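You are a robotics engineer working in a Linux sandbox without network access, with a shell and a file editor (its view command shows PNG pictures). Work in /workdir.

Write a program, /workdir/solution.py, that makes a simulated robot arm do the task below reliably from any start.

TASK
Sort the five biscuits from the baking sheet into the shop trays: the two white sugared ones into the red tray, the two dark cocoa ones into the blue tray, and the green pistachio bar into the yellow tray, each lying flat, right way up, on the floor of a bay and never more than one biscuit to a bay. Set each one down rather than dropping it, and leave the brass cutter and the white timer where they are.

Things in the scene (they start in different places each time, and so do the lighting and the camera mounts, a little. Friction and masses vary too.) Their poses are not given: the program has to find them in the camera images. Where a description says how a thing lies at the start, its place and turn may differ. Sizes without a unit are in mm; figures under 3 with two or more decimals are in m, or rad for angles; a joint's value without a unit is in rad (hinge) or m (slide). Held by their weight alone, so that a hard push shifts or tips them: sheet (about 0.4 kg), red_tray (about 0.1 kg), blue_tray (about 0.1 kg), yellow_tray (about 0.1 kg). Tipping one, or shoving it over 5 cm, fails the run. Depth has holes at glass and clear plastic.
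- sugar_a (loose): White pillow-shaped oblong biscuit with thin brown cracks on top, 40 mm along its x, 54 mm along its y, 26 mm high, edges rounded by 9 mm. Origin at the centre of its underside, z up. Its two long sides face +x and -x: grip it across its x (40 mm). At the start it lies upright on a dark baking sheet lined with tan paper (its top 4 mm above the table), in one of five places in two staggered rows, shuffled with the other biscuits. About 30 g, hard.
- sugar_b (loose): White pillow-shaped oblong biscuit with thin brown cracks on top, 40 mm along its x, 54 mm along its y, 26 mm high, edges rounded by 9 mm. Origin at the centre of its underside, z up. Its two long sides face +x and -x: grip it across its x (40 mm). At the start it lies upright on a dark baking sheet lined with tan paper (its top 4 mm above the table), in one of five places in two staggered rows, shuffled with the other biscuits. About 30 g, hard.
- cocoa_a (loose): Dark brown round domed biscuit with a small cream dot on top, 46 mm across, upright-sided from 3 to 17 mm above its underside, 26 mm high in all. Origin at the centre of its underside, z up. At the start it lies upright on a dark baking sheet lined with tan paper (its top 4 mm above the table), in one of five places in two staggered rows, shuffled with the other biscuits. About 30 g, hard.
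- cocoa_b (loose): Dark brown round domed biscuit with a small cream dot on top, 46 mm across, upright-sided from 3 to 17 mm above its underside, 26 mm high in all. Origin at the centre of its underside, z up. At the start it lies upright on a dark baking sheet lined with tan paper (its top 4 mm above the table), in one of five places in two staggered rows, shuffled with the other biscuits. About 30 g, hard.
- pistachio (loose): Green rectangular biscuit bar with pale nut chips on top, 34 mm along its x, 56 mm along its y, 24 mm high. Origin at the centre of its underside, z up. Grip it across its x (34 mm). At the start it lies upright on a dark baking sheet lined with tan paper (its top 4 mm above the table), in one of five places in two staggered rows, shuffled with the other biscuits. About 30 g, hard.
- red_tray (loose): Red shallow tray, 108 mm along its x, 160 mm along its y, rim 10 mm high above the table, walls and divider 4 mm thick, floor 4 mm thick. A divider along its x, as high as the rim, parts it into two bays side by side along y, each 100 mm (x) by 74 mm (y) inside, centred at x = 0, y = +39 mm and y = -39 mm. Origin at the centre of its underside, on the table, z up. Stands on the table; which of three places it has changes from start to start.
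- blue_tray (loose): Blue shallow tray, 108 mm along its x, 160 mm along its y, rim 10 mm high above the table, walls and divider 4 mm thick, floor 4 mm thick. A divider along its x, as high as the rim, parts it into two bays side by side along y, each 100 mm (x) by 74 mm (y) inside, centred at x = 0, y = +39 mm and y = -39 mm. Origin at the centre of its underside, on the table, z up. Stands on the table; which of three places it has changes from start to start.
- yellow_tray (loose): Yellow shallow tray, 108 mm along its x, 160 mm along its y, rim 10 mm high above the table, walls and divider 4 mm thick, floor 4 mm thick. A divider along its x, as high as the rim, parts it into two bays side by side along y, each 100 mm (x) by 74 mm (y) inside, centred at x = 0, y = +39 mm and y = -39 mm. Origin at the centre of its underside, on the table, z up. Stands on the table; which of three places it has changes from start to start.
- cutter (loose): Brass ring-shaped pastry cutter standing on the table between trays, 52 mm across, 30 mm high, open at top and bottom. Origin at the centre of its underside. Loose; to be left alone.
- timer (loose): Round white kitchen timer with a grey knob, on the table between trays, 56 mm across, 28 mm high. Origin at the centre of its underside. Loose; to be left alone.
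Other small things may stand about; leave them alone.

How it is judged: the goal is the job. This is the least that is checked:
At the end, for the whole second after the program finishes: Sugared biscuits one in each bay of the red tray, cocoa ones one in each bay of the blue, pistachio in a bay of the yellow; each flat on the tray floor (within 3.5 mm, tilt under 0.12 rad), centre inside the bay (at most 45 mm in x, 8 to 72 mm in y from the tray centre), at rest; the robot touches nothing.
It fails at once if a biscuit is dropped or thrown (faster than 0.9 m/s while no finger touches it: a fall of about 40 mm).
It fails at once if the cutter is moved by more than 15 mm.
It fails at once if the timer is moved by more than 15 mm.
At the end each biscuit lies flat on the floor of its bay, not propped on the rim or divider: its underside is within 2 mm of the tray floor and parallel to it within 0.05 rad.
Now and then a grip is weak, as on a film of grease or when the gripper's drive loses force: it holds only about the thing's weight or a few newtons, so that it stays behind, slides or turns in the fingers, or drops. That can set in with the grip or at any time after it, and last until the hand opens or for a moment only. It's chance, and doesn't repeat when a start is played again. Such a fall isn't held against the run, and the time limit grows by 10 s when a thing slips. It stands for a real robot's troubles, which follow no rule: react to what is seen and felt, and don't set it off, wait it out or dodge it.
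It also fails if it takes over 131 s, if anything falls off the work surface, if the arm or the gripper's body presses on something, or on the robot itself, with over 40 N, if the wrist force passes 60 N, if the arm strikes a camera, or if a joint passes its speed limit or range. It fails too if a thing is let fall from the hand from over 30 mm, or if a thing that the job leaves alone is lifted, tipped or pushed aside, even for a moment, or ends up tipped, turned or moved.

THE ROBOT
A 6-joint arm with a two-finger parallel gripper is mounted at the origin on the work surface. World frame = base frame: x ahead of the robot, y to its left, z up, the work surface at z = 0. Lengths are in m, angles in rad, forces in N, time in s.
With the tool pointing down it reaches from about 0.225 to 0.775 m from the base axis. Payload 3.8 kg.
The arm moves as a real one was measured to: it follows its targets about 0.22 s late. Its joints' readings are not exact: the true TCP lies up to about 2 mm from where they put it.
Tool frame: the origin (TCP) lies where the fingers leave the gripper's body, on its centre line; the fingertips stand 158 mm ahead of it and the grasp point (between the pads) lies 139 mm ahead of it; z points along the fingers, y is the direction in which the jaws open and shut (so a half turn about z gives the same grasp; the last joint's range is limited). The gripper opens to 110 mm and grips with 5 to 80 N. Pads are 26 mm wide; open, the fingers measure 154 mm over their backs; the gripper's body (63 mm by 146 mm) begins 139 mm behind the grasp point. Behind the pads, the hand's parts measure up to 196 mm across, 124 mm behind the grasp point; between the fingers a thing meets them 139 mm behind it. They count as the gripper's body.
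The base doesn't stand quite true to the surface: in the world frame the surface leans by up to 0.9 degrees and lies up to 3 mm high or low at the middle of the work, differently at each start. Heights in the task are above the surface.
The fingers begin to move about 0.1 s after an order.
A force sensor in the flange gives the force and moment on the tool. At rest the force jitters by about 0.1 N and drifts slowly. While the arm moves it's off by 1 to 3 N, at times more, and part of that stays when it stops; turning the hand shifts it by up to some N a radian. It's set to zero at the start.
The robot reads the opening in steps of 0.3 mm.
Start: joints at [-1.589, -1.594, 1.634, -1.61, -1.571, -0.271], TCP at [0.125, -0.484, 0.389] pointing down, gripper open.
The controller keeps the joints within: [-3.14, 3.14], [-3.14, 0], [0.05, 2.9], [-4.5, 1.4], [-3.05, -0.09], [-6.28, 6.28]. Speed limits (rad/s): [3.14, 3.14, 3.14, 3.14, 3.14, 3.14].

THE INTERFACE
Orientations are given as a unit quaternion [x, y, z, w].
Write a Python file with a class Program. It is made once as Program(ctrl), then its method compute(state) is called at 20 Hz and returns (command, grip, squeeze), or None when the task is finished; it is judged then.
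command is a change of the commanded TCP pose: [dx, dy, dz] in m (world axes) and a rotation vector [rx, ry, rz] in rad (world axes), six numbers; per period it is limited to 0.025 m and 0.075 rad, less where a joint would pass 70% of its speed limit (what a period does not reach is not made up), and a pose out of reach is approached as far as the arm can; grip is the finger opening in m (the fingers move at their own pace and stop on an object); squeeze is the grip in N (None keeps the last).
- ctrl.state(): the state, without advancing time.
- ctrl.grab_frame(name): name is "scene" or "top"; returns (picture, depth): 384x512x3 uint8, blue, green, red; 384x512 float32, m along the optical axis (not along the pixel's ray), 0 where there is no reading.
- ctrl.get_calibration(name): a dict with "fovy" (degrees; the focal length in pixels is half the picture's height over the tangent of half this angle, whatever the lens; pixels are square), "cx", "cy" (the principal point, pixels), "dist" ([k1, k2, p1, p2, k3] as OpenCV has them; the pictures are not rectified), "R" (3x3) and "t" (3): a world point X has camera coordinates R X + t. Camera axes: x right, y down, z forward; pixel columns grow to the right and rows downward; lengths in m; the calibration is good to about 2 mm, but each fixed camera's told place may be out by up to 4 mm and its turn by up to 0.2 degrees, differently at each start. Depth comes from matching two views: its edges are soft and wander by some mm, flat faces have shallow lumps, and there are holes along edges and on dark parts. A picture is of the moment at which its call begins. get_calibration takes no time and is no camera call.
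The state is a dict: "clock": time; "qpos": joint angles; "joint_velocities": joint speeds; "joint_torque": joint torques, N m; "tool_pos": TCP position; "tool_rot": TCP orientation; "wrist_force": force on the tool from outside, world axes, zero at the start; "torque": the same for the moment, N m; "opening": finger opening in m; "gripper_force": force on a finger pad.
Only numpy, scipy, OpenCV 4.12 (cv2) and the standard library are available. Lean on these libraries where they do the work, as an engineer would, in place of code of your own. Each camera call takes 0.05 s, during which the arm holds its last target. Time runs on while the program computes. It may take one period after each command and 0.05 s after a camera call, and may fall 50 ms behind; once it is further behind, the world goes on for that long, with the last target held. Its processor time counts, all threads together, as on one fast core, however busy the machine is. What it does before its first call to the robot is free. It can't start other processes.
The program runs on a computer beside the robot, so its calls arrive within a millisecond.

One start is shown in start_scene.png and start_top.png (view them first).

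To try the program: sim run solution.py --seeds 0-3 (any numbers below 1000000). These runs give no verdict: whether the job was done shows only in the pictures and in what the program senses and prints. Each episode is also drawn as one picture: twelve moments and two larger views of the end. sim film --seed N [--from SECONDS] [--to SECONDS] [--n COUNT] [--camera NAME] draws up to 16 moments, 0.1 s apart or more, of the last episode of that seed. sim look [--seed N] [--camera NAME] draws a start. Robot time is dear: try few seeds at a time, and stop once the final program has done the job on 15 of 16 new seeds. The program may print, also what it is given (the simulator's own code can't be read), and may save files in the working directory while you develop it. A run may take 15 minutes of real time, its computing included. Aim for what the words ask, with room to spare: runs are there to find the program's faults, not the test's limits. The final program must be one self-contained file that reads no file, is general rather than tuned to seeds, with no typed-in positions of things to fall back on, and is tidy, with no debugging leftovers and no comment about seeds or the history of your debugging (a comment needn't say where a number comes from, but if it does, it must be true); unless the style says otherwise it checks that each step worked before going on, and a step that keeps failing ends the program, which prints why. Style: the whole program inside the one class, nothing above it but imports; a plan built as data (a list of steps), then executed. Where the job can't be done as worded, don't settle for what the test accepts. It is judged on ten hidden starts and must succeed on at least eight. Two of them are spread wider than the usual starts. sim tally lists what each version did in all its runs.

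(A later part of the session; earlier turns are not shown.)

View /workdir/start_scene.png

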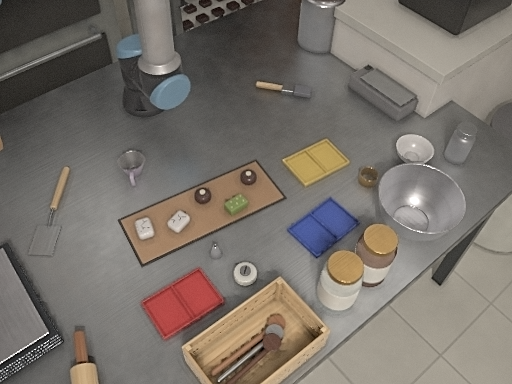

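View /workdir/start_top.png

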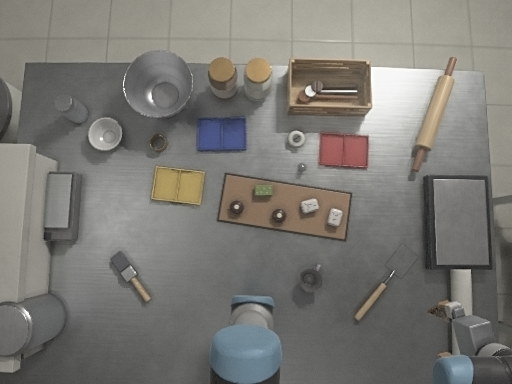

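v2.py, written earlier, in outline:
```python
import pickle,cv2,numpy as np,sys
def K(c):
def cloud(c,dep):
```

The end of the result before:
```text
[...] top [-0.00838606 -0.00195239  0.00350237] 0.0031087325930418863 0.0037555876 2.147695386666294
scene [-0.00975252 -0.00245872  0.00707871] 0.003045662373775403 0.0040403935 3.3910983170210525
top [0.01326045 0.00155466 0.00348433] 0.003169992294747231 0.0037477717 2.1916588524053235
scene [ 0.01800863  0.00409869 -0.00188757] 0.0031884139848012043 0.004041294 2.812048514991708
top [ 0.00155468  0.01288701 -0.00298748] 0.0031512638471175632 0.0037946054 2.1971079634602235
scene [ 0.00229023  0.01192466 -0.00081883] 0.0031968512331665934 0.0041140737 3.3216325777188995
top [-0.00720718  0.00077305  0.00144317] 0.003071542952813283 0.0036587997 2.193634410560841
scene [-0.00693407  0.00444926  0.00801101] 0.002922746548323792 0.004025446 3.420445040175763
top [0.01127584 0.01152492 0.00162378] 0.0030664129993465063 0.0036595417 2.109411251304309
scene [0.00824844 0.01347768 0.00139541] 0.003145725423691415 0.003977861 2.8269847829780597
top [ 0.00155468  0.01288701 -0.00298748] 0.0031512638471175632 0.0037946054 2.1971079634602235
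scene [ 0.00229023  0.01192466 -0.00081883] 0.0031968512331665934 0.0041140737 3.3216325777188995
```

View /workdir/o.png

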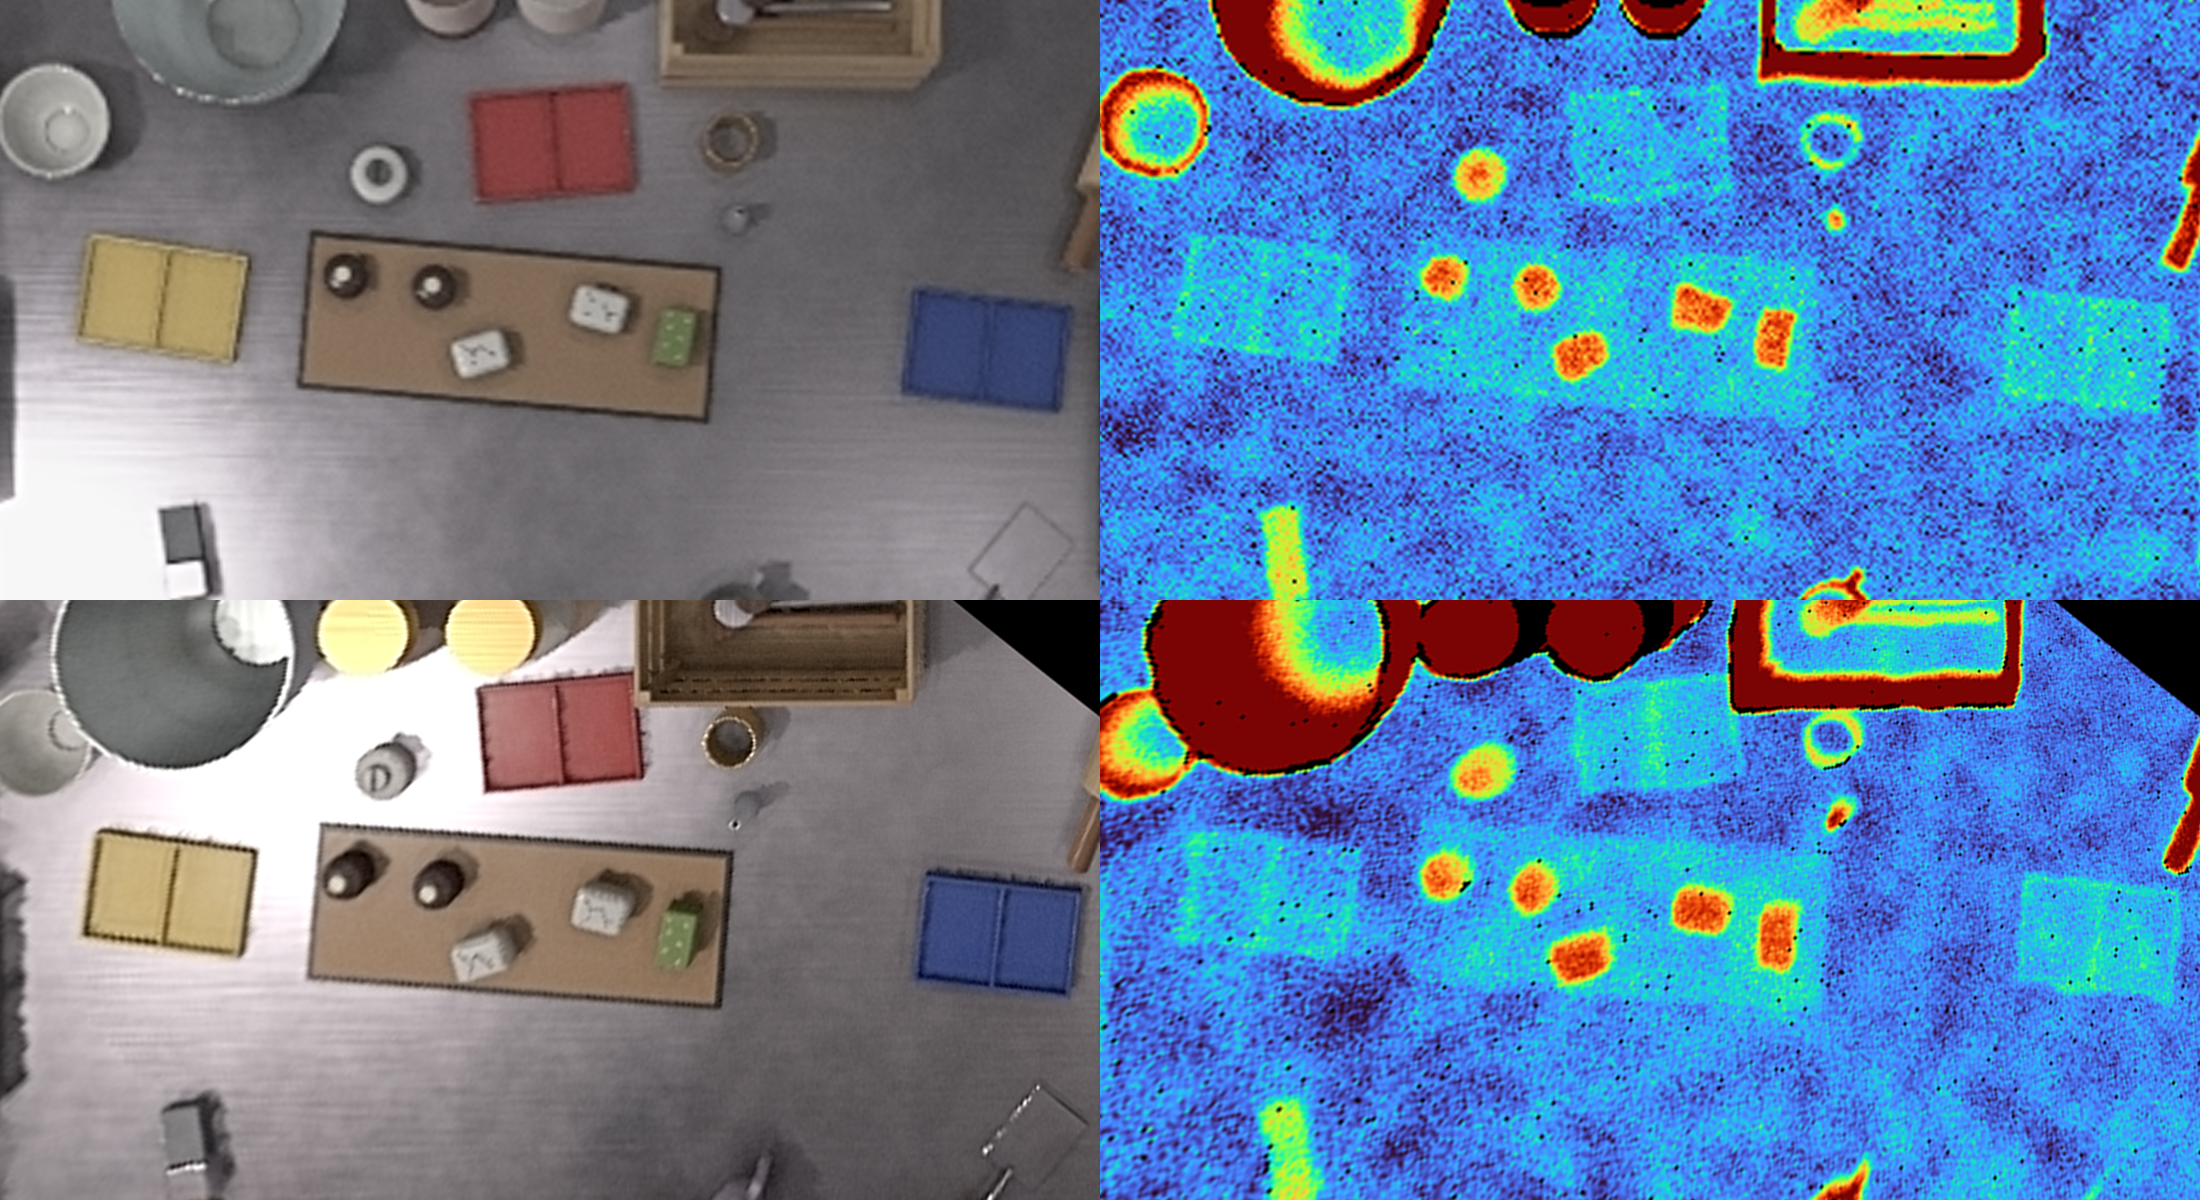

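```bash
cd /workdir; cat > probe.py <<'E'
import numpy as np, pickle
from scipy.spatial.transform import Rotation as Ro
class Program:
    def __init__(s, ctrl): s.c=ctrl; s.g=None; s.log=[]; s.fr={}
    def compute(s, st):
        s.st=st
        s.log.append(st)
        if s.g is None:
            s.p=st['tool_pos'].copy(); s.R=Ro.from_quat(st['tool_rot']); s.o=.11; s.g=s.run()
        r=next(s.g,None)
        if r is None: pickle.dump((s.log,s.fr),open('/workdir/probe.pkl','wb')); return None
        s.log[-1]=dict(st,cmd=s.p.copy())
        return r,s.o,20
    def mv(s,p,yaw,T):
        R=Ro.from_euler('z',yaw)*Ro.from_euler('x',np.pi); d=np.r_[np.array(p)-s.p,(R*s.R.inv()).as_rotvec()]
        n=int(T*20); u=np.linspace(0,1,n+1); u=np.diff(u*u*(3-2*u))
        for k in u:
            s.p=s.p+d[:3]*k; yield d*k
        s.R=R
    def w(s,T):
        for _ in range(int(T*20)): yield np.zeros(6)
    def snap(s,k):
        s.fr[k]={n:(s.c.grab_frame(n),s.c.get_calibration(n)) for n in('top','scene')}; s.fr[k]['st']=s.st
        print(k,s.st['clock'],s.st['tool_pos']-s.p,s.st['qpos'].round(2),s.st['wrist_force'].round(2),s.st['opening'])
    def run(s):
        yield from s.mv([.27,-.14,.34],np.pi,2.5); yield from s.w(1); s.snap('look')
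        s.o=.06
        yield from s.mv([.36,-.05,.25],np.pi*.72,1.5); yield from s.w(1); s.snap('side')
        s.o=.0
        yield from s.mv([.36,-.05,.18],np.pi*.72,1.); yield from s.w(1); s.snap('low')
        f0=s.st['wrist_force'][2]
        for i in range(100):
            if s.st['wrist_force'][2]-f0>3: break
            s.p[2]-=.0005; yield np.array([0,0,-.0005,0,0,0])
        yield from s.w(.6)
        s.snap('touch')
        yield from s.mv([.36,-.05,.25],np.pi*.72,1.)
E
sim run probe.py --seeds 0; cat > v3.py <<'E'
import pickle,cv2,numpy as np
log,fr=pickle.load(open('probe.pkl','rb'))
for l in log[:-1]:
    if l['clock']>5 and (l['clock']>8 or 1):print(round(l['clock'],2),(l['cmd']*1e3).round(1),(l['tool_pos']*1e3).round(1),l['wrist_force'].round(2),round(l['opening'],4),round(l['gripper_force'],1))
a=np.hstack([cv2.resize(fr['look'][n][0][0],None,fx=1.5,fy=1.5) for n in('top','scene')])
b=np.hstack([cv2.resize(fr[k]['scene'][0][0][20:212,60:316],None,fx=3,fy=3,interpolation=cv2.INTER_CUBIC) for k in('side','low')])
cv2.imwrite('o.png',np.vstack([a,b]))
E
python3 v3.py; ls pics
```

View /workdir/o.png

```text
seed 0: ran (13.5 s)
  peaks (forces smoothed over 0.04 s; joint_speed as a share of its limit): {'wrist_N': 40.39, 'joint_speed': 0.4}
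  printed:
    look 3.5 [ 6.87362817e-07 -2.32587650e-06  1.01512636e-06] [-0.93 -2.11  2.12 -1.58 -1.57 -0.93] [-11.99  -6.28  -0.23] 0.11002599999999998
    side 6.1 [ 3.62422858e-06 -5.12315389e-06  4.44548961e-06] [-0.52 -1.88  2.23 -1.92 -1.57  0.36] [-5.12 -0.13 -0.02] 0.05989099999999999
    low 8.2 [ 3.02507851e-06 -4.78359199e-06  2.20017406e-06] [-0.52 -1.78  2.36 -2.15 -1.57  0.36] [-4.25  0.16 -0.11] 0.000542
    touch 11.1 [ 0.0002991  -0.00011338  0.00099952] [-0.52 -1.74  2.4  -2.23 -1.57  0.36] [-17.77   6.22  38.03] 0.000542
seed 0 drawn, picture: /workdir/pics/film_9_0.png
1 run
5.05 [360. -50. 250.] [351.5 -59.  258.7] [-5.79 -0.58 -0.39] 0.0599 0.0
5.1 [360. -50. 250.] [353.7 -56.6 256.4] [-6.55 -0.04 -0.99] 0.0599 0.0
5.15 [360. -50. 250.] [355.6 -54.7 254.5] [-6.74 -0.54 -0.9 ] 0.0599 0.0
5.2 [360. -50. 250.] [357.  -53.2 253.1] [-5.49 -0.73 -0.65] 0.0599 0.0
5.25 [360. -50. 250.] [358.  -52.1 252. ] [-5.35 -1.08 -0.1 ] 0.0599 0.0
5.3 [360. -50. 250.] [358.7 -51.4 251.3] [-4.68 -0.03 -0.57] 0.0599 0.0
5.35 [360. -50. 250.] [359.1 -50.9 250.9] [-5.08  0.29  0.13] 0.0599 0.0
5.4 [360. -50. 250.] [359.4 -50.6 250.6] [-5.35  0.26 -0.49] 0.0599 0.0
5.45 [360. -50. 250.] [359.6 -50.4 250.4] [-5.26 -0.3   0.1 ] 0.0599 0.0
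5.5 [360. -50. 250.] [359.8 -50.2 250.2] [-5.37 -0.39 -0.31] 0.0599 0.0
5.55 [360. -50. 250.] [359.8 -50.2 250.1] [-5.05 -0.34  0.25] 0.0599 0.0
5.6 [360. -50. 250.] [359.9 -50.1 250.1] [-5.34 -0.49 -0.14] 0.0599 0.0
5.65 [360. -50. 250.] [359.9 -50.1 250.1] [-5.41 -0.2   0.07] 0.0599 0.0
5.7 [360. -50. 250.] [360. -50. 250.] [-5.35 -0.26 -0.15] 0.0599 0.0
5.75 [360. -50. 250.] [360. -50. 250.] [-5.08 -0.43 -0.21] 0.0599 0.0
5.8 [360. -50. 250.] [360. -50. 250.] [-5.19 -0.28 -0.24] 0.0599 0.0
5.85 [360. -50. 250.] [360. -50. 250.] [-5.14 -0.35 -0.17] 0.0599 0.0
5.9 [360. -50. 250.] [360. -50. 250.] [-5.14 -0.3  -0.07] 0.0599 0.0
5.95 [360. -50. 250.] [360. -50. 250.] [-5.04 -0.38 -0.14] 0.0599 0.0
6.0 [360. -50. 250.] [360. -50. 250.] [-4.9  -0.31 -0.03] 0.0599 0.0
6.05 [360. -50. 250.] [360. -50. 250.] [-5.19 -0.43 -0.03] 0.0599 0.0
6.1 [360.  -50.  249.5] [360. -50. 250.] [-5.12 -0.13 -0.02] 0.0599 0.0
6.25 [360. -50. 248.] [360. -50. 250.] [-5.17 -0.24 -0.08] 0.0599 0.0
6.3 [360.  -50.  245.7] [360. -50. 250.] [-5.24 -0.33 -0.02] 0.0599 0.0
6.35 [360.  -50.  242.7] [360.  -50.  249.8] [-5.07 -0.16  0.38] 0.0509 0.0
6.4 [360.  -50.  239.1] [360.  -50.  249.3] [-5.08 -0.36  0.15] 0.0341 0.0
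6.45 [360.  -50.  234.9] [360.  -50.  248.3] [-5.14  0.04  0.4 ] 0.0149 0.0
6.5 [360.  -50.  230.3] [360.1 -50.  246.7] [-5.61 -0.19  0.49] 0.0051 0.0
6.55 [360.  -50.  225.4] [360.1 -50.  244.5] [-5.66 -0.5   0.41] 0.0019 0.0
6.6 [360.  -50.  220.2] [360.1 -50.1 241.8] [-5.2  -0.43  0.53] 0.0005 0.0
6.65 [360. -50. 215.] [360.1 -50.1 238.4] [-4.56 -0.11  0.24] 0.0005 0.0
6.7 [360.  -50.  209.8] [360.2 -50.1 234.6] [-3.98  0.22  0.64] 0.0005 0.0
6.75 [360.  -50.  204.6] [360.2 -50.1 230.4] [-5.11 -0.08  0.56] 0.0005 0.0
6.8 [360.  -50.  199.7] [360.2 -50.1 225.9] [-5.6  -0.1   0.06] 0.0005 0.0
6.85 [360.  -50.  195.1] [360.2 -50.1 221.1] [-4.25  0.02  0.64] 0.0005 0.0
6.9 [360.  -50.  190.9] [360.2 -50.1 216.2] [-5.41 -0.22  1.82] 0.0005 0.0
6.95 [360.  -50.  187.3] [360.2 -50.1 211.3] [-5.46 -0.21  0.63] 0.0005 0.0
7.0 [360.  -50.  184.3] [360.2 -50.1 206.5] [-5.17  0.14 -0.06] 0.0005 0.0
7.05 [360. -50. 182.] [360.2 -50.1 201.8] [-5.09 -0.54  0.46] 0.0005 0.0
7.1 [360.  -50.  180.5] [360.2 -50.1 197.4] [-5.03  0.55  0.47] 0.0005 0.0
7.15 [360. -50. 180.] [360.2 -50.1 193.4] [-4.86  0.23  0.66] 0.0005 0.0
7.2 [360. -50. 180.] [360.1 -50.1 189.9] [-4.96  0.51 -0.29] 0.0005 0.0
7.25 [360. -50. 180.] [360.1 -50.1 187. ] [-4.95  0.02 -1.21] 0.0005 0.0
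7.3 [360. -50. 180.] [360.1 -50.  184.8] [-4.87 -0.47 -0.58] 0.0005 0.0
7.35 [360. -50. 180.] [360.1 -50.  183.2] [-4.61 -0.23  0.13] 0.0005 0.0
7.4 [360. -50. 180.] [360.  -50.  182.1] [-4.94 -0.21  0.15] 0.0005 0.0
7.45 [360. -50. 180.] [360.  -50.  181.4] [-4.74 -0.3  -0.26] 0.0005 0.0
7.5 [360. -50. 180.] [360.  -50.  180.9] [-4.61 -0.28  0.02] 0.0005 0.0
7.55 [360. -50. 180.] [360.  -50.  180.6] [-4.53  0.08  0.08] 0.0005 0.0
7.6 [360. -50. 180.] [360.  -50.  180.4] [-4.54  0.02 -0.09] 0.0005 0.0
7.65 [360. -50. 180.] [360.  -50.  180.2] [-4.52 -0.02  0.03] 0.0005 0.0
7.7 [360. -50. 180.] [360.  -50.  180.2] [-4.52  0.12 -0.03] 0.0005 0.0
7.75 [360. -50. 180.] [360.  -50.  180.1] [-4.55  0.23 -0.23] 0.0005 0.0
7.8 [360. -50. 180.] [360.  -50.  180.1] [-4.27  0.35 -0.12] 0.0005 0.0
7.85 [360. -50. 180.] [360. -50. 180.] [-4.44  0.15 -0.14] 0.0005 0.0
7.9 [360. -50. 180.] [360. -50. 180.] [-4.49  0.32 -0.13] 0.0005 0.0
7.95 [360. -50. 180.] [360. -50. 180.] [-4.29  0.29 -0.08] 0.0005 0.0
8.0 [360. -50. 180.] [360. -50. 180.] [-4.37  0.31 -0.05] 0.0005 0.0
8.05 [360. -50. 180.] [360. -50. 180.] [-4.31  0.4  -0.19] 0.0005 0.0
8.1 [360. -50. 180.] [360. -50. 180.] [-4.2   0.49  0.1 ] 0.0005 0.0
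8.15 [360. -50. 180.] [360. -50. 180.] [-4.35  0.4   0.05] 0.0005 0.0
8.2 [360.  -50.  179.5] [360. -50. 180.] [-4.25  0.16 -0.11] 0.0005 0.0
8.35 [360. -50. 179.] [360. -50. 180.] [-4.46  0.16  0.19] 0.0005 0.0
8.4 [360.  -50.  178.5] [360. -50. 180.] [-4.43  0.1   0.03] 0.0005 0.0
8.45 [360. -50. 178.] [360.  -50.  179.9] [-4.46  0.35  0.32] 0.0005 0.0
8.5 [360.  -50.  177.5] [360.  -50.  179.6] [-4.2   0.35  0.08] 0.0005 0.0
8.55 [360. -50. 177.] [360.  -50.  179.3] [-4.58  0.28 -0.03] 0.0005 0.0
8.6 [360.  -50.  176.5] [360.  -50.  178.9] [-4.48 -0.02 -0.04] 0.0005 0.0
8.65 [360. -50. 176.] [360.  -50.  178.5] [-4.7  -0.36 -0.12] 0.0005 0.0
8.7 [360.  -50.  175.5] [360.  -50.  178.1] [-4.77 -0.03  0.16] 0.0005 0.0
8.75 [360. -50. 175.] [360.  -50.  177.6] [-4.6   0.19 -0.04] 0.0005 0.0
8.8 [360.  -50.  174.5] [360.  -50.  177.1] [-4.59  0.08  0.03] 0.0005 0.0
8.85 [360. -50. 174.] [360.  -50.  176.6] [-4.97  0.27 -0.08] 0.0005 0.0
8.9 [360.  -50.  173.5] [360.  -50.  176.2] [-5.02  0.   -0.08] 0.0005 0.0
8.95 [360. -50. 173.] [360.  -50.  175.7] [-5.55 -0.16  0.15] 0.0005 0.0
9.0 [360.  -50.  172.5] [360.  -50.  175.2] [-5.18 -0.34  0.41] 0.0005 0.0
9.05 [360. -50. 172.] [360.  -50.  174.7] [-5.49 -0.56  0.01] 0.0005 0.0
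9.1 [360.  -50.  171.5] [360.  -50.  174.2] [-5.46 -0.2   0.05] 0.0005 0.0
9.15 [360. -50. 171.] [360.  -50.  173.7] [-5.09 -0.19  0.22] 0.0005 0.0
9.2 [360.  -50.  170.5] [360.  -50.  173.2] [-5.09 -0.41  0.2 ] 0.0005 0.0
9.25 [360. -50. 170.] [360.  -50.  172.7] [-5.22 -0.18  0.51] 0.0005 0.0
9.3 [360.  -50.  169.5] [360.  -50.  172.2] [-5.05 -0.27  0.39] 0.0005 0.0
9.35 [360. -50. 169.] [360.  -50.  171.7] [-4.61 -0.07  0.28] 0.0005 0.0
9.4 [360.  -50.  168.5] [360.  -50.  171.2] [-5.   -0.1   0.27] 0.0005 0.0
9.45 [360. -50. 168.] [360.  -50.  170.7] [-5.1  -0.04  0.18] 0.0005 0.0
9.5 [360.  -50.  167.5] [360.  -50.  170.2] [-5.05 -0.1  -0.14] 0.0005 0.0
9.55 [360. -50. 167.] [360.  -50.  169.7] [-4.88 -0.19 -0.05] 0.0005 0.0
9.6 [360.  -50.  166.5] [360.  -50.  169.2] [-4.85 -0.41  0.45] 0.0005 0.0
9.65 [360. -50. 166.] [360.  -50.  168.7] [-5.01 -0.72  0.32] 0.0005 0.0
9.7 [360.  -50.  165.5] [360.  -50.  168.2] [-5.05 -0.56  0.17] 0.0005 0.0
9.75 [360. -50. 165.] [360.  -50.  167.7] [-5.16 -0.76  0.11] 0.0005 0.0
9.8 [360.  -50.  164.5] [360.  -50.  167.2] [-4.99 -0.36  0.16] 0.0005 0.0
9.85 [360. -50. 164.] [360.  -50.  166.7] [-4.75 -0.31  0.66] 0.0005 0.0
9.9 [360.  -50.  163.5] [360.  -50.  166.2] [-5.23 -0.21  0.4 ] 0.0005 0.0
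9.95 [360. -50. 163.] [360.  -50.  165.7] [-5.04 -0.39  0.64] 0.0005 0.0
10.0 [360.  -50.  162.5] [360.  -50.  165.2] [-5.12 -0.49  0.35] 0.0005 0.0
10.05 [360. -50. 162.] [360.  -50.  164.7] [-5.36 -0.08  0.2 ] 0.0005 0.0
10.1 [360.  -50.  161.5] [360.  -50.  164.2] [-4.97 -0.1   0.64] 0.0005 0.0
10.15 [360. -50. 161.] [360.  -50.  163.7] [-4.75  0.3   0.33] 0.0005 0.0
10.2 [360.  -50.  160.5] [360.  -50.  163.2] [-5.02 -0.04  0.17] 0.0005 0.0
10.25 [360. -50. 160.] [360.  -50.  162.7] [-5.24 -0.11  0.42] 0.0005 0.0
10.3 [360.  -50.  159.5] [360.  -50.  162.2] [-4.75 -0.43  0.44] 0.0005 0.0
10.35 [360. -50. 159.] [360.  -50.  161.7] [-4.93 -0.51  0.23] 0.0005 0.0
10.4 [360.  -50.  158.5] [360.  -50.  161.2] [-5.06  0.07  0.33] 0.0005 0.0
10.45 [360. -50. 158.] [360.  -50.  160.7] [-5.13  0.37  1.  ] 0.0005 0.6
10.5 [360. -50. 158.] [360.1 -50.  160.3] [-6.57  1.1   7.33] 0.0005 3.5
10.55 [360. -50. 158.] [360.1 -50.1 159.9] [-8.79  2.19 14.01] 0.0005 6.9
10.6 [360. -50. 158.] [360.2 -50.1 159.6] [-10.89   3.23  21.1 ] 0.0005 10.3
10.65 [360. -50. 158.] [360.2 -50.1 159.4] [-12.94   4.12  26.56] 0.0005 13.0
10.7 [360. -50. 158.] [360.3 -50.1 159.3] [-14.3    4.88  30.39] 0.0005 15.0
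10.75 [360. -50. 158.] [360.3 -50.1 159.2] [-15.87   5.41  33.06] 0.0005 16.3
10.8 [360. -50. 158.] [360.3 -50.1 159.1] [-16.51   5.73  34.84] 0.0005 17.2
10.85 [360. -50. 158.] [360.3 -50.1 159.1] [-17.01   6.04  36.06] 0.0005 17.8
10.9 [360. -50. 158.] [360.3 -50.1 159. ] [-17.21   6.27  37.06] 0.0005 18.2
10.95 [360. -50. 158.] [360.3 -50.1 159. ] [-17.52   6.31  37.4 ] 0.0005 18.4
11.0 [360. -50. 158.] [360.3 -50.1 159. ] [-17.42   6.4   37.46] 0.0005 18.6
11.05 [360. -50. 158.] [360.3 -50.1 159. ] [-17.71   6.44  37.88] 0.0005 18.7
11.1 [360.  -50.  158.7] [360.3 -50.1 159. ] [-17.77   6.22  38.03] 0.0005 18.8
11.25 [360.  -50.  160.6] [360.3 -50.1 159. ] [-17.89   6.38  38.11] 0.0005 18.9
11.3 [360.  -50.  163.6] [360.3 -50.1 159. ] [-17.56   6.2   37.14] 0.0005 18.4
11.35 [360.  -50.  167.6] [360.3 -50.1 159.2] [-16.08   5.51  31.38] 0.0005 15.6
11.4 [360.  -50.  172.4] [360.2 -50.1 159.7] [-11.41   3.03  18.36] 0.0005 9.2
11.45 [360.  -50.  177.9] [360.1 -50.  160.7] [-5.91  0.26  0.39] 0.0005 0.7
11.5 [360.  -50.  183.9] [360.  -50.  162.5] [-5.19  0.02 -1.8 ] 0.0005 0.0
11.55 [360.  -50.  190.4] [360.  -50.  165.2] [-5.    0.24 -1.08] 0.0005 0.0
11.6 [360.  -50.  197.1] [360.  -50.  168.8] [-5.51 -0.01 -0.56] 0.0005 0.0
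11.65 [360. -50. 204.] [360.1 -50.1 173.1] [-4.68 -0.14 -0.1 ] 0.0005 0.0
11.7 [360.  -50.  210.9] [360.2 -50.1 178.1] [-5.08 -0.49 -0.64] 0.0005 0.0
11.75 [360.  -50.  217.6] [360.2 -50.1 183.6] [-4.85 -1.02 -0.6 ] 0.0005 0.0
11.8 [360.  -50.  224.1] [360.3 -50.2 189.5] [-4.82  0.17 -0.53] 0.0005 0.0
11.85 [360.  -50.  230.1] [360.3 -50.2 195.7] [-5.33 -0.72 -0.24] 0.0005 0.0
11.9 [360.  -50.  235.6] [360.4 -50.2 202.2] [-4.15 -0.49 -0.66] 0.0005 0.0
11.95 [360.  -50.  240.4] [360.4 -50.2 208.6] [-3.65 -0.57 -0.92] 0.0005 0.0
12.0 [360.  -50.  244.4] [360.4 -50.2 215. ] [-4.74 -0.73 -0.99] 0.0005 0.0
12.05 [360.  -50.  247.4] [360.4 -50.2 221.1] [-5.17  0.24 -1.04] 0.0005 0.0
12.1 [360.  -50.  249.3] [360.4 -50.2 226.9] [-5.03 -0.13 -0.46] 0.0005 0.0
12.15 [360. -50. 250.] [360.4 -50.2 232.2] [-4.05 -0.27 -0.42] 0.0005 0.0
film_9_0.png
```

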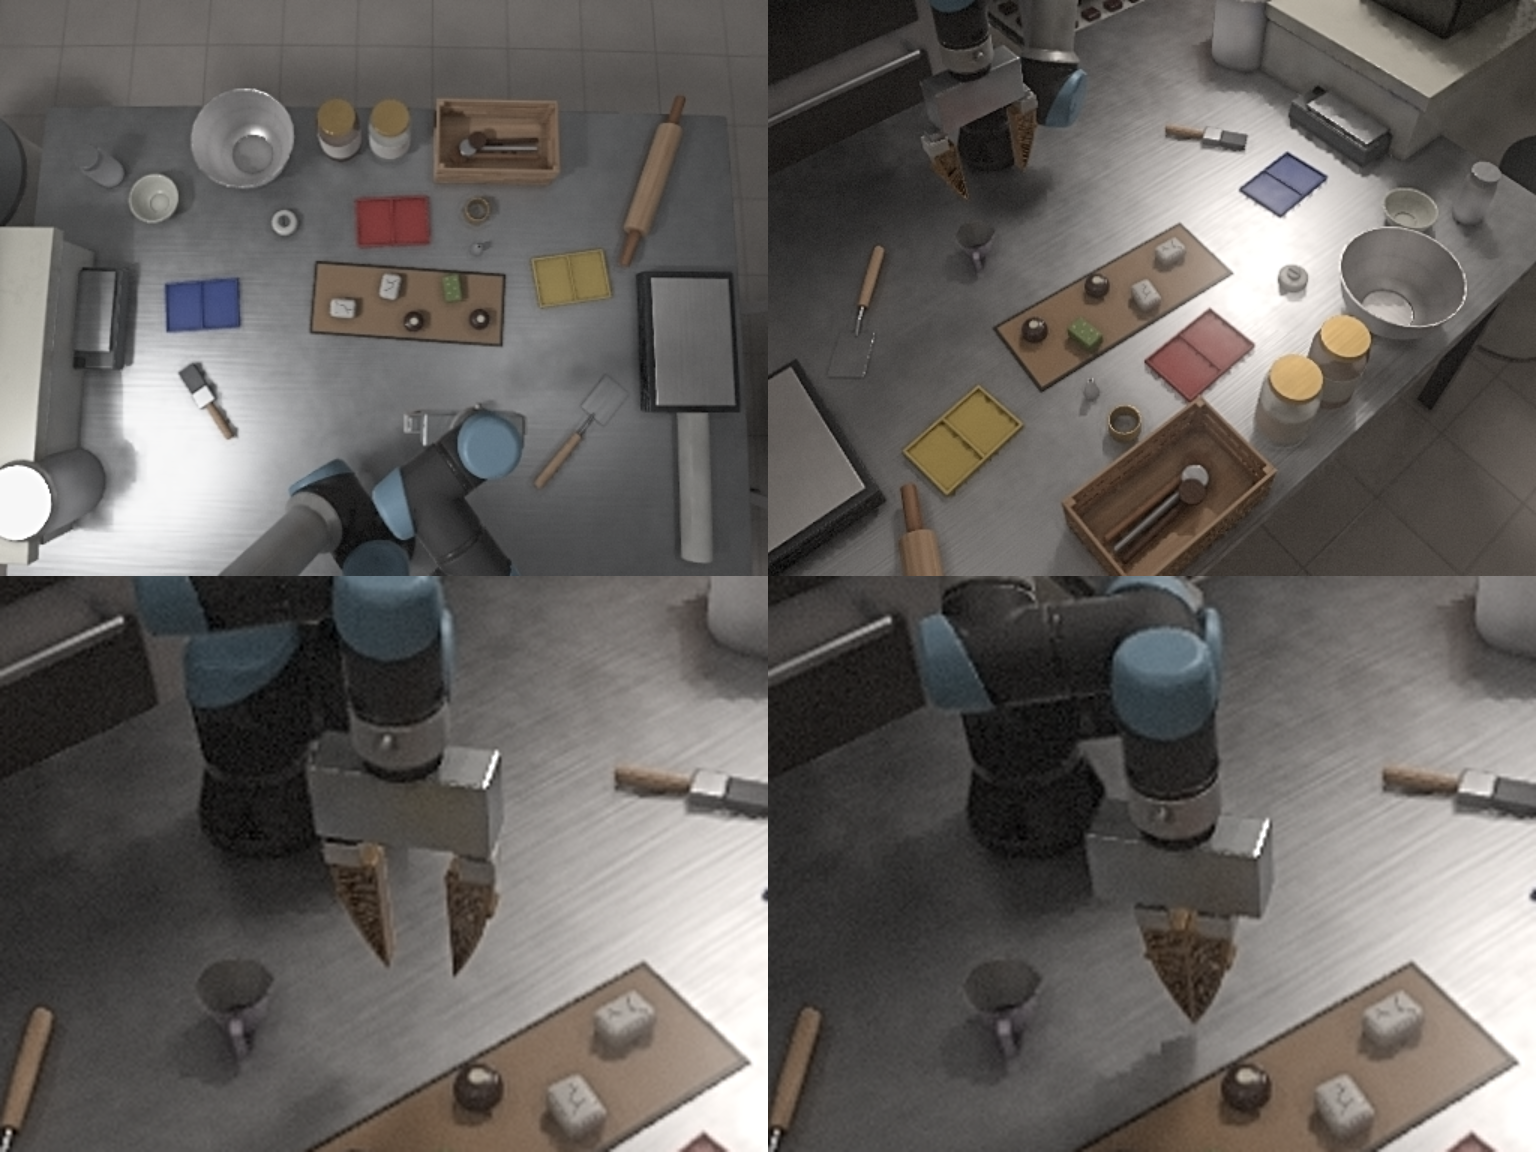

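```bash
cd /workdir; cat > v4.py <<'E'
from v2 import *
from scipy import ndimage as ni
rows=[]
for d in D:
    c=d['top_cal'];im=np.mean([f[0] for f in d['top']],0).astype('f4');dd=np.array([f[1] for f in d['top']]);n=(dd>0).sum(0)
    dep=(cv2.GaussianBlur(dd.sum(0),(0,0),.7)/np.maximum(cv2.GaussianBlur(n.astype('f4'),(0,0),.7),1e-6));P=cloud(c,dep)
    m=(dep>0)&(abs(P[...,2])<.015)&(P[...,0]>.2)&(P[...,0]<.8)&(abs(P[...,1])<.5)
    for i in range(5):
        A=np.c_[P[m][:,:2]-[.5,0],np.ones(m.sum())];w=np.linalg.lstsq(A,P[m][:,2],rcond=None)[0]
        h=P[...,2]-((P[...,:2]-[.5,0])@w[:2]+w[2]);m&=abs(h)<max(2.*h[m].std(),.002)
    print('table',np.median(im[m],0),h[m].std(), 'holes',(n==0)[50:260,100:430].sum())
    L,N=ni.label((h>.017)&(P[...,0]>.3)&(P[...,0]<.95)&(abs(P[...,1])<.55));t=[]
    for i in range(1,N+1):
        b=L==i
        if b.sum()<5:continue
        ring=ni.binary_dilation(b,iterations=6)&~ni.binary_dilation(b,iterations=3)
        q=P[b].mean(0)
        if b.sum()>400 and d is not D[0]:continue
        print(b.sum(),q.round(3),'xmin',P[b][:,0].min().round(3),np.percentile(h[b],[50,90,100]).round(3),np.median(im[ni.binary_erosion(b)],0).round() if b.sum()>40 else '',np.median(im[ring],0).round(),np.median(h[ring]).round(4))
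        if 90<b.sum()<400 and q[0]<.75 and abs(q[1])<.3:
            v,u=np.round(ni.center_of_mass(b)).astype(int);pt=cv2.resize(im[v-14:v+15,u-14:u+15].astype('u1'),None,fx=7,fy=7,interpolation=cv2.INTER_NEAREST)
            cs=cv2.findContours(cv2.resize(b[v-14:v+15,u-14:u+15].astype('u1'),None,fx=7,fy=7,interpolation=0),0,1)[0];cv2.drawContours(pt,cs,-1,(0,0,255),1);t.append(pt)
    rows.append(np.hstack((t+[t[0]*0]*3)[:7]))
cv2.imwrite('o.png',np.vstack(rows))
E
python3 v4.py 2>/dev/null
```

View /workdir/o.png

```text
table [117.       116.333336 116.      ] 0.001175097193661646 holes 1312
2815 [0.856 0.319 0.062] xmin 0.737 [0.057 0.094 0.105] [124. 124. 126.] [89. 89. 89.] -0.0
955 [0.844 0.094 0.119] xmin 0.367 [0.14  0.15  1.272] [ 71.  96. 112.] [74. 77. 78.] -0.0004
926 [ 0.847 -0.011  0.114] xmin 0.811 [0.141 0.151 0.152] [ 77. 103. 119.] [79. 80. 81.] -0.001
2187 [ 0.851 -0.251  0.054] xmin 0.766 [0.056 0.077 0.087] [ 74.  90. 108.] [79. 83. 88.] 0.0004
422 [ 0.845 -0.209  0.025] xmin 0.815 [0.023 0.034 0.037] [41. 50. 64.] [51. 63. 78.] 0.0046
15 [ 0.866 -0.315  0.018] xmin 0.864 [0.018 0.018 0.018]  [ 76.  92. 111.] 0.0092
470 [0.724 0.51  0.033] xmin 0.667 [0.027 0.036 0.039] [135. 141. 141.] [92. 91. 91.] 0.0012
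246 [ 0.641 -0.539  0.032] xmin 0.584 [0.034 0.042 0.05 ] [ 66.  81. 102.] [80. 82. 84.] 0.0001
162 [0.67  0.218 0.027] xmin 0.649 [0.023 0.028 0.031] [129. 131. 131.] [86. 85. 85.] -0.0003
22 [ 0.613 -0.202  0.024] xmin 0.607 [0.023 0.026 0.028]  [104. 103. 103.] -0.0009
178 [ 0.531 -0.013  0.029] xmin 0.506 [0.028 0.03  0.031] [156. 159. 161.] [ 75.  91. 107.] 0.0036
190 [ 0.528 -0.149  0.027] xmin 0.501 [0.027 0.029 0.03 ] [ 74. 102.  96.] [ 73.  90. 106.] 0.0043
160 [0.481 0.084 0.03 ] xmin 0.463 [0.028 0.03  0.031] [159. 162. 165.] [ 78.  94. 112.] 0.0043
149 [ 0.455 -0.065  0.029] xmin 0.435 [0.026 0.031 0.033] [43. 49. 60.] [ 76.  91. 108.] 0.0042
134 [ 0.461 -0.207  0.027] xmin 0.44 [0.027 0.03  0.03 ] [44. 49. 59.] [ 75.  90. 106.] 0.0046
98 [0.317 0.396 0.024] xmin 0.301 [0.018 0.02  0.021] [103. 101. 100.] [172. 171. 170.] 0.0045
table [103.       104.333336 106.333336] 0.0011953832071615938 holes 1260
21 [ 0.865 -0.305  0.016] xmin 0.862 [0.018 0.019 0.02 ]  [81. 88. 98.] 0.013
5 [ 0.868 -0.334  0.015] xmin 0.865 [0.017 0.017 0.018]  [ 72.  86. 105.] 0.0068
10 [ 0.848 -0.329  0.016] xmin 0.845 [0.018 0.019 0.019]  [59. 74. 91.] 0.0138
48 [ 0.832 -0.29   0.017] xmin 0.827 [0.018 0.02  0.021] [68. 81. 99.] [ 71.  86. 102.] 0.0133
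297 [ 0.647 -0.537  0.03 ] xmin 0.585 [0.037 0.045 0.051] [ 67.  83. 106.] [73. 76. 80.] 0.0008
177 [ 0.679 -0.221  0.022] xmin 0.658 [0.023 0.027 0.028] [121. 124. 126.] [82. 83. 85.] 0.0001
21 [ 0.674 -0.316  0.02 ] xmin 0.667 [0.022 0.026 0.027]  [88. 89. 90.] -0.0004
170 [0.507 0.09  0.027] xmin 0.482 [0.027 0.029 0.03 ] [155. 159. 164.] [ 77.  92. 111.] 0.0036
154 [ 0.509 -0.174  0.025] xmin 0.488 [0.027 0.031 0.033] [42. 47. 57.] [ 71.  87. 104.] 0.0039
170 [ 0.501 -0.087  0.026] xmin 0.476 [0.027 0.029 0.03 ] [150. 154. 157.] [ 71.  87. 105.] 0.0029
163 [0.472 0.006 0.028] xmin 0.45 [0.028 0.032 0.033] [44. 51. 62.] [ 77.  93. 113.] 0.0048
181 [0.454 0.139 0.028] xmin 0.428 [0.027 0.029 0.03 ] [ 80. 111. 104.] [ 78.  95. 113.] 0.0041
82 [0.313 0.402 0.025] xmin 0.3 [0.02  0.022 0.023] [165. 166. 168.] [112. 114. 116.] 0.0052
table [119.       119.666664 120.666664] 0.0012849524895604484 holes 1287
383 [ 0.848 -0.194  0.017] xmin 0.816 [0.025 0.035 0.037] [58. 65. 79.] [ 68.  87. 105.] 0.0046
6 [ 0.833 -0.324  0.009] xmin 0.832 [0.017 0.018 0.018]  [55. 68. 85.] 0.0093
342 [ 0.652 -0.535  0.029] xmin 0.583 [0.036 0.048 0.053] [ 70.  81. 101.] [84. 85. 86.] 0.0003
165 [ 0.696 -0.171  0.016] xmin 0.673 [0.022 0.027 0.028] [134. 140. 139.] [111. 114. 114.] 0.0001
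18 [ 0.589 -0.175  0.016] xmin 0.583 [0.021 0.025 0.025]  [125. 125. 124.] -0.0008
186 [0.558 0.011 0.022] xmin 0.54 [0.027 0.03  0.031] [182. 186. 189.] [ 90. 109. 129.] 0.0037
189 [0.532 0.098 0.022] xmin 0.513 [0.028 0.03  0.031] [185. 189. 192.] [ 91. 110. 132.] 0.004
175 [ 0.512 -0.067  0.02 ] xmin 0.484 [0.025 0.027 0.029] [ 90. 127. 118.] [ 89. 110. 129.] 0.0033
138 [0.511 0.262 0.022] xmin 0.494 [0.026 0.03  0.031] [59. 65. 76.] [ 90. 110. 131.] 0.0041
151 [0.507 0.177 0.022] xmin 0.486 [0.027 0.03  0.031] [53. 59. 71.] [ 91. 110. 132.] 0.0042
table [120.333336 116.       119.666664] 0.0011535617293143058 holes 1255
19 [ 0.865 -0.326  0.019] xmin 0.861 [0.019 0.02  0.02 ]  [ 89. 100. 114.] 0.006
21 [ 0.829 -0.267  0.019] xmin 0.827 [0.018 0.019 0.019]  [56. 68. 83.] 0.0132
5 [ 0.827 -0.328  0.018] xmin 0.826 [0.018 0.018 0.018]  [53. 65. 80.] 0.0077
277 [ 0.646 -0.537  0.038] xmin 0.583 [0.036 0.047 0.051] [58. 69. 88.] [75. 74. 77.] 0.0009
157 [ 0.667 -0.212  0.024] xmin 0.646 [0.022 0.025 0.027] [140. 141. 143.] [121. 117. 120.] 0.001
18 [ 0.634 -0.135  0.024] xmin 0.627 [0.021 0.025 0.027]  [121. 116. 119.] 0.0002
176 [ 0.509 -0.065  0.029] xmin 0.488 [0.028 0.03  0.031] [149. 151. 153.] [ 75.  90. 107.] 0.004
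185 [ 0.472 -0.153  0.029] xmin 0.453 [0.027 0.029 0.031] [153. 156. 159.] [ 80.  94. 111.] 0.003
145 [0.451 0.078 0.028] xmin 0.429 [0.026 0.029 0.03 ] [38. 43. 52.] [65. 78. 94.] 0.0044
132 [ 0.446 -0.004  0.027] xmin 0.424 [0.025 0.027 0.028] [39. 44. 52.] [ 71.  85. 101.] 0.0042
180 [0.399 0.148 0.028] xmin 0.374 [0.025 0.028 0.029] [ 85. 119. 110.] [ 76.  93. 110.] 0.0043
table [113.333336 112.       116.333336] 0.0012187315706135647 holes 1232
27 [ 0.846 -0.309  0.025] xmin 0.843 [0.018 0.019 0.019]  [53. 64. 79.] 0.0157
9 [ 0.828 -0.315  0.024] xmin 0.826 [0.018 0.018 0.018]  [62. 74. 93.] 0.0116
237 [ 0.636 -0.538  0.038] xmin 0.582 [0.035 0.043 0.051] [ 79.  91. 109.] [94. 95. 99.] 0.0003
169 [0.658 0.213 0.027] xmin 0.634 [0.022 0.027 0.029] [151. 156. 157.] [120. 120. 122.] 0.0005
20 [ 0.62  -0.215  0.026] xmin 0.613 [0.023 0.026 0.026]  [103. 102. 105.] 0.0011
161 [ 0.555 -0.034  0.028] xmin 0.531 [0.026 0.028 0.029] [ 83. 117. 108.] [ 82. 100. 115.] 0.0041
192 [0.493 0.044 0.028] xmin 0.465 [0.027 0.029 0.03 ] [167. 171. 173.] [ 86. 103. 122.] 0.0046
172 [ 0.502 -0.109  0.029] xmin 0.483 [0.027 0.03  0.031] [162. 166. 168.] [ 82.  98. 116.] 0.004
142 [0.453 0.122 0.027] xmin 0.431 [0.026 0.029 0.03 ] [44. 49. 59.] [ 88. 104. 123.] 0.0035
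114 [0.446 0.199 0.027] xmin 0.427 [0.026 0.029 0.03 ] [55. 63. 73.] [ 88. 105. 123.] 0.0042
13 [0.312 0.44  0.018] xmin 0.306 [0.017 0.018 0.019]  [106. 105. 104.] 0.0051
table [113.333336 110.666664 116.333336] 0.001284978069270989 holes 1104
378 [ 0.843 -0.212  0.018] xmin 0.817 [0.022 0.035 0.037] [47. 56. 70.] [63. 78. 94.] 0.0054
20 [ 0.865 -0.275  0.011] xmin 0.864 [0.018 0.019 0.019]  [77. 82. 91.] 0.0131
226 [ 0.639 -0.538  0.023] xmin 0.584 [0.035 0.044 0.052] [ 69.  82. 102.] [72. 71. 76.] -0.0002
135 [0.676 0.17  0.021] xmin 0.656 [0.022 0.027 0.029] [116. 118. 119.] [90. 88. 91.] -0.0009
18 [ 0.63  -0.187  0.016] xmin 0.624 [0.022 0.025 0.027]  [94. 91. 94.] -0.0003
120 [0.573 0.206 0.023] xmin 0.555 [0.025 0.028 0.029] [49. 56. 67.] [ 87. 104. 122.] 0.0031
124 [0.562 0.113 0.023] xmin 0.544 [0.026 0.029 0.031] [47. 52. 63.] [ 86. 103. 123.] 0.0037
186 [ 0.541 -0.049  0.022] xmin 0.52 [0.028 0.03  0.031] [165. 169. 172.] [ 81.  99. 118.] 0.0039
171 [ 0.513 -0.124  0.021] xmin 0.484 [0.027 0.029 0.03 ] [ 79. 111. 104.] [ 79.  97. 116.] 0.0042
160 [0.495 0.07  0.023] xmin 0.475 [0.027 0.029 0.03 ] [172. 176. 179.] [ 84. 102. 121.] 0.0043
55 [0.314 0.365 0.019] xmin 0.301 [0.018 0.019 0.02 ] [117. 115. 115.] [132. 128. 132.] 0.0053
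table [115.666664 115.       120.      ] 0.0012284168241792554 holes 1278
262 [ 0.642 -0.538  0.033] xmin 0.582 [0.034 0.044 0.05 ] [64. 77. 96.] [84. 86. 90.] -0.0001
172 [ 0.68  -0.149  0.021] xmin 0.66 [0.021 0.026 0.028] [107. 110. 112.] [90. 90. 95.] -0.0002
22 [ 0.634 -0.212  0.021] xmin 0.628 [0.021 0.026 0.027]  [101. 101. 105.] -0.0007
185 [ 0.549 -0.125  0.027] xmin 0.524 [0.028 0.031 0.032] [119. 123. 127.] [66. 78. 92.] 0.0035
137 [ 0.532 -0.033  0.026] xmin 0.513 [0.026 0.03  0.032] [45. 51. 60.] [68. 82. 98.] 0.0034
188 [0.507 0.115 0.028] xmin 0.482 [0.028 0.032 0.033] [163. 169. 173.] [ 84. 101. 121.] 0.004
166 [0.502 0.042 0.025] xmin 0.476 [0.025 0.026 0.027] [ 77. 107. 102.] [ 77.  94. 111.] 0.004
120 [0.508 0.192 0.025] xmin 0.49 [0.025 0.027 0.029] [62. 67. 78.] [ 86. 103. 122.] 0.003
table [116.333336 117.666664 118.666664] 0.0012021403533125556 holes 1154
10 [ 0.848 -0.314  0.018] xmin 0.844 [0.017 0.018 0.018]  [56. 64. 80.] 0.0136
302 [0.7   0.513 0.035] xmin 0.642 [0.025 0.034 0.04 ] [112. 118. 119.] [128. 132. 132.] 0.0008
265 [ 0.645 -0.539  0.031] xmin 0.583 [0.037 0.047 0.052] [ 93. 106. 127.] [90. 92. 94.] 0.0009
174 [0.644 0.161 0.026] xmin 0.621 [0.021 0.026 0.028] [158. 159. 161.] [159. 161. 161.] 0.0002
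20 [ 0.61  -0.173  0.023] xmin 0.603 [0.022 0.028 0.029]  [120. 121. 121.] -0.0005
179 [0.522 0.206 0.028] xmin 0.504 [0.026 0.028 0.029] [181. 185. 189.] [ 90. 107. 127.] 0.0023
162 [0.518 0.112 0.027] xmin 0.503 [0.026 0.028 0.029] [ 90. 124. 116.] [ 89. 108. 127.] 0.0038
181 [ 0.509 -0.053  0.027] xmin 0.485 [0.028 0.031 0.032] [179. 181. 185.] [ 86. 103. 123.] 0.0046
136 [0.459 0.056 0.027] xmin 0.438 [0.027 0.03  0.031] [50. 56. 68.] [ 88. 105. 125.] 0.0041
128 [ 0.445 -0.101  0.024] xmin 0.426 [0.026 0.029 0.031] [48. 53. 64.] [ 85. 102. 122.] 0.0043
```

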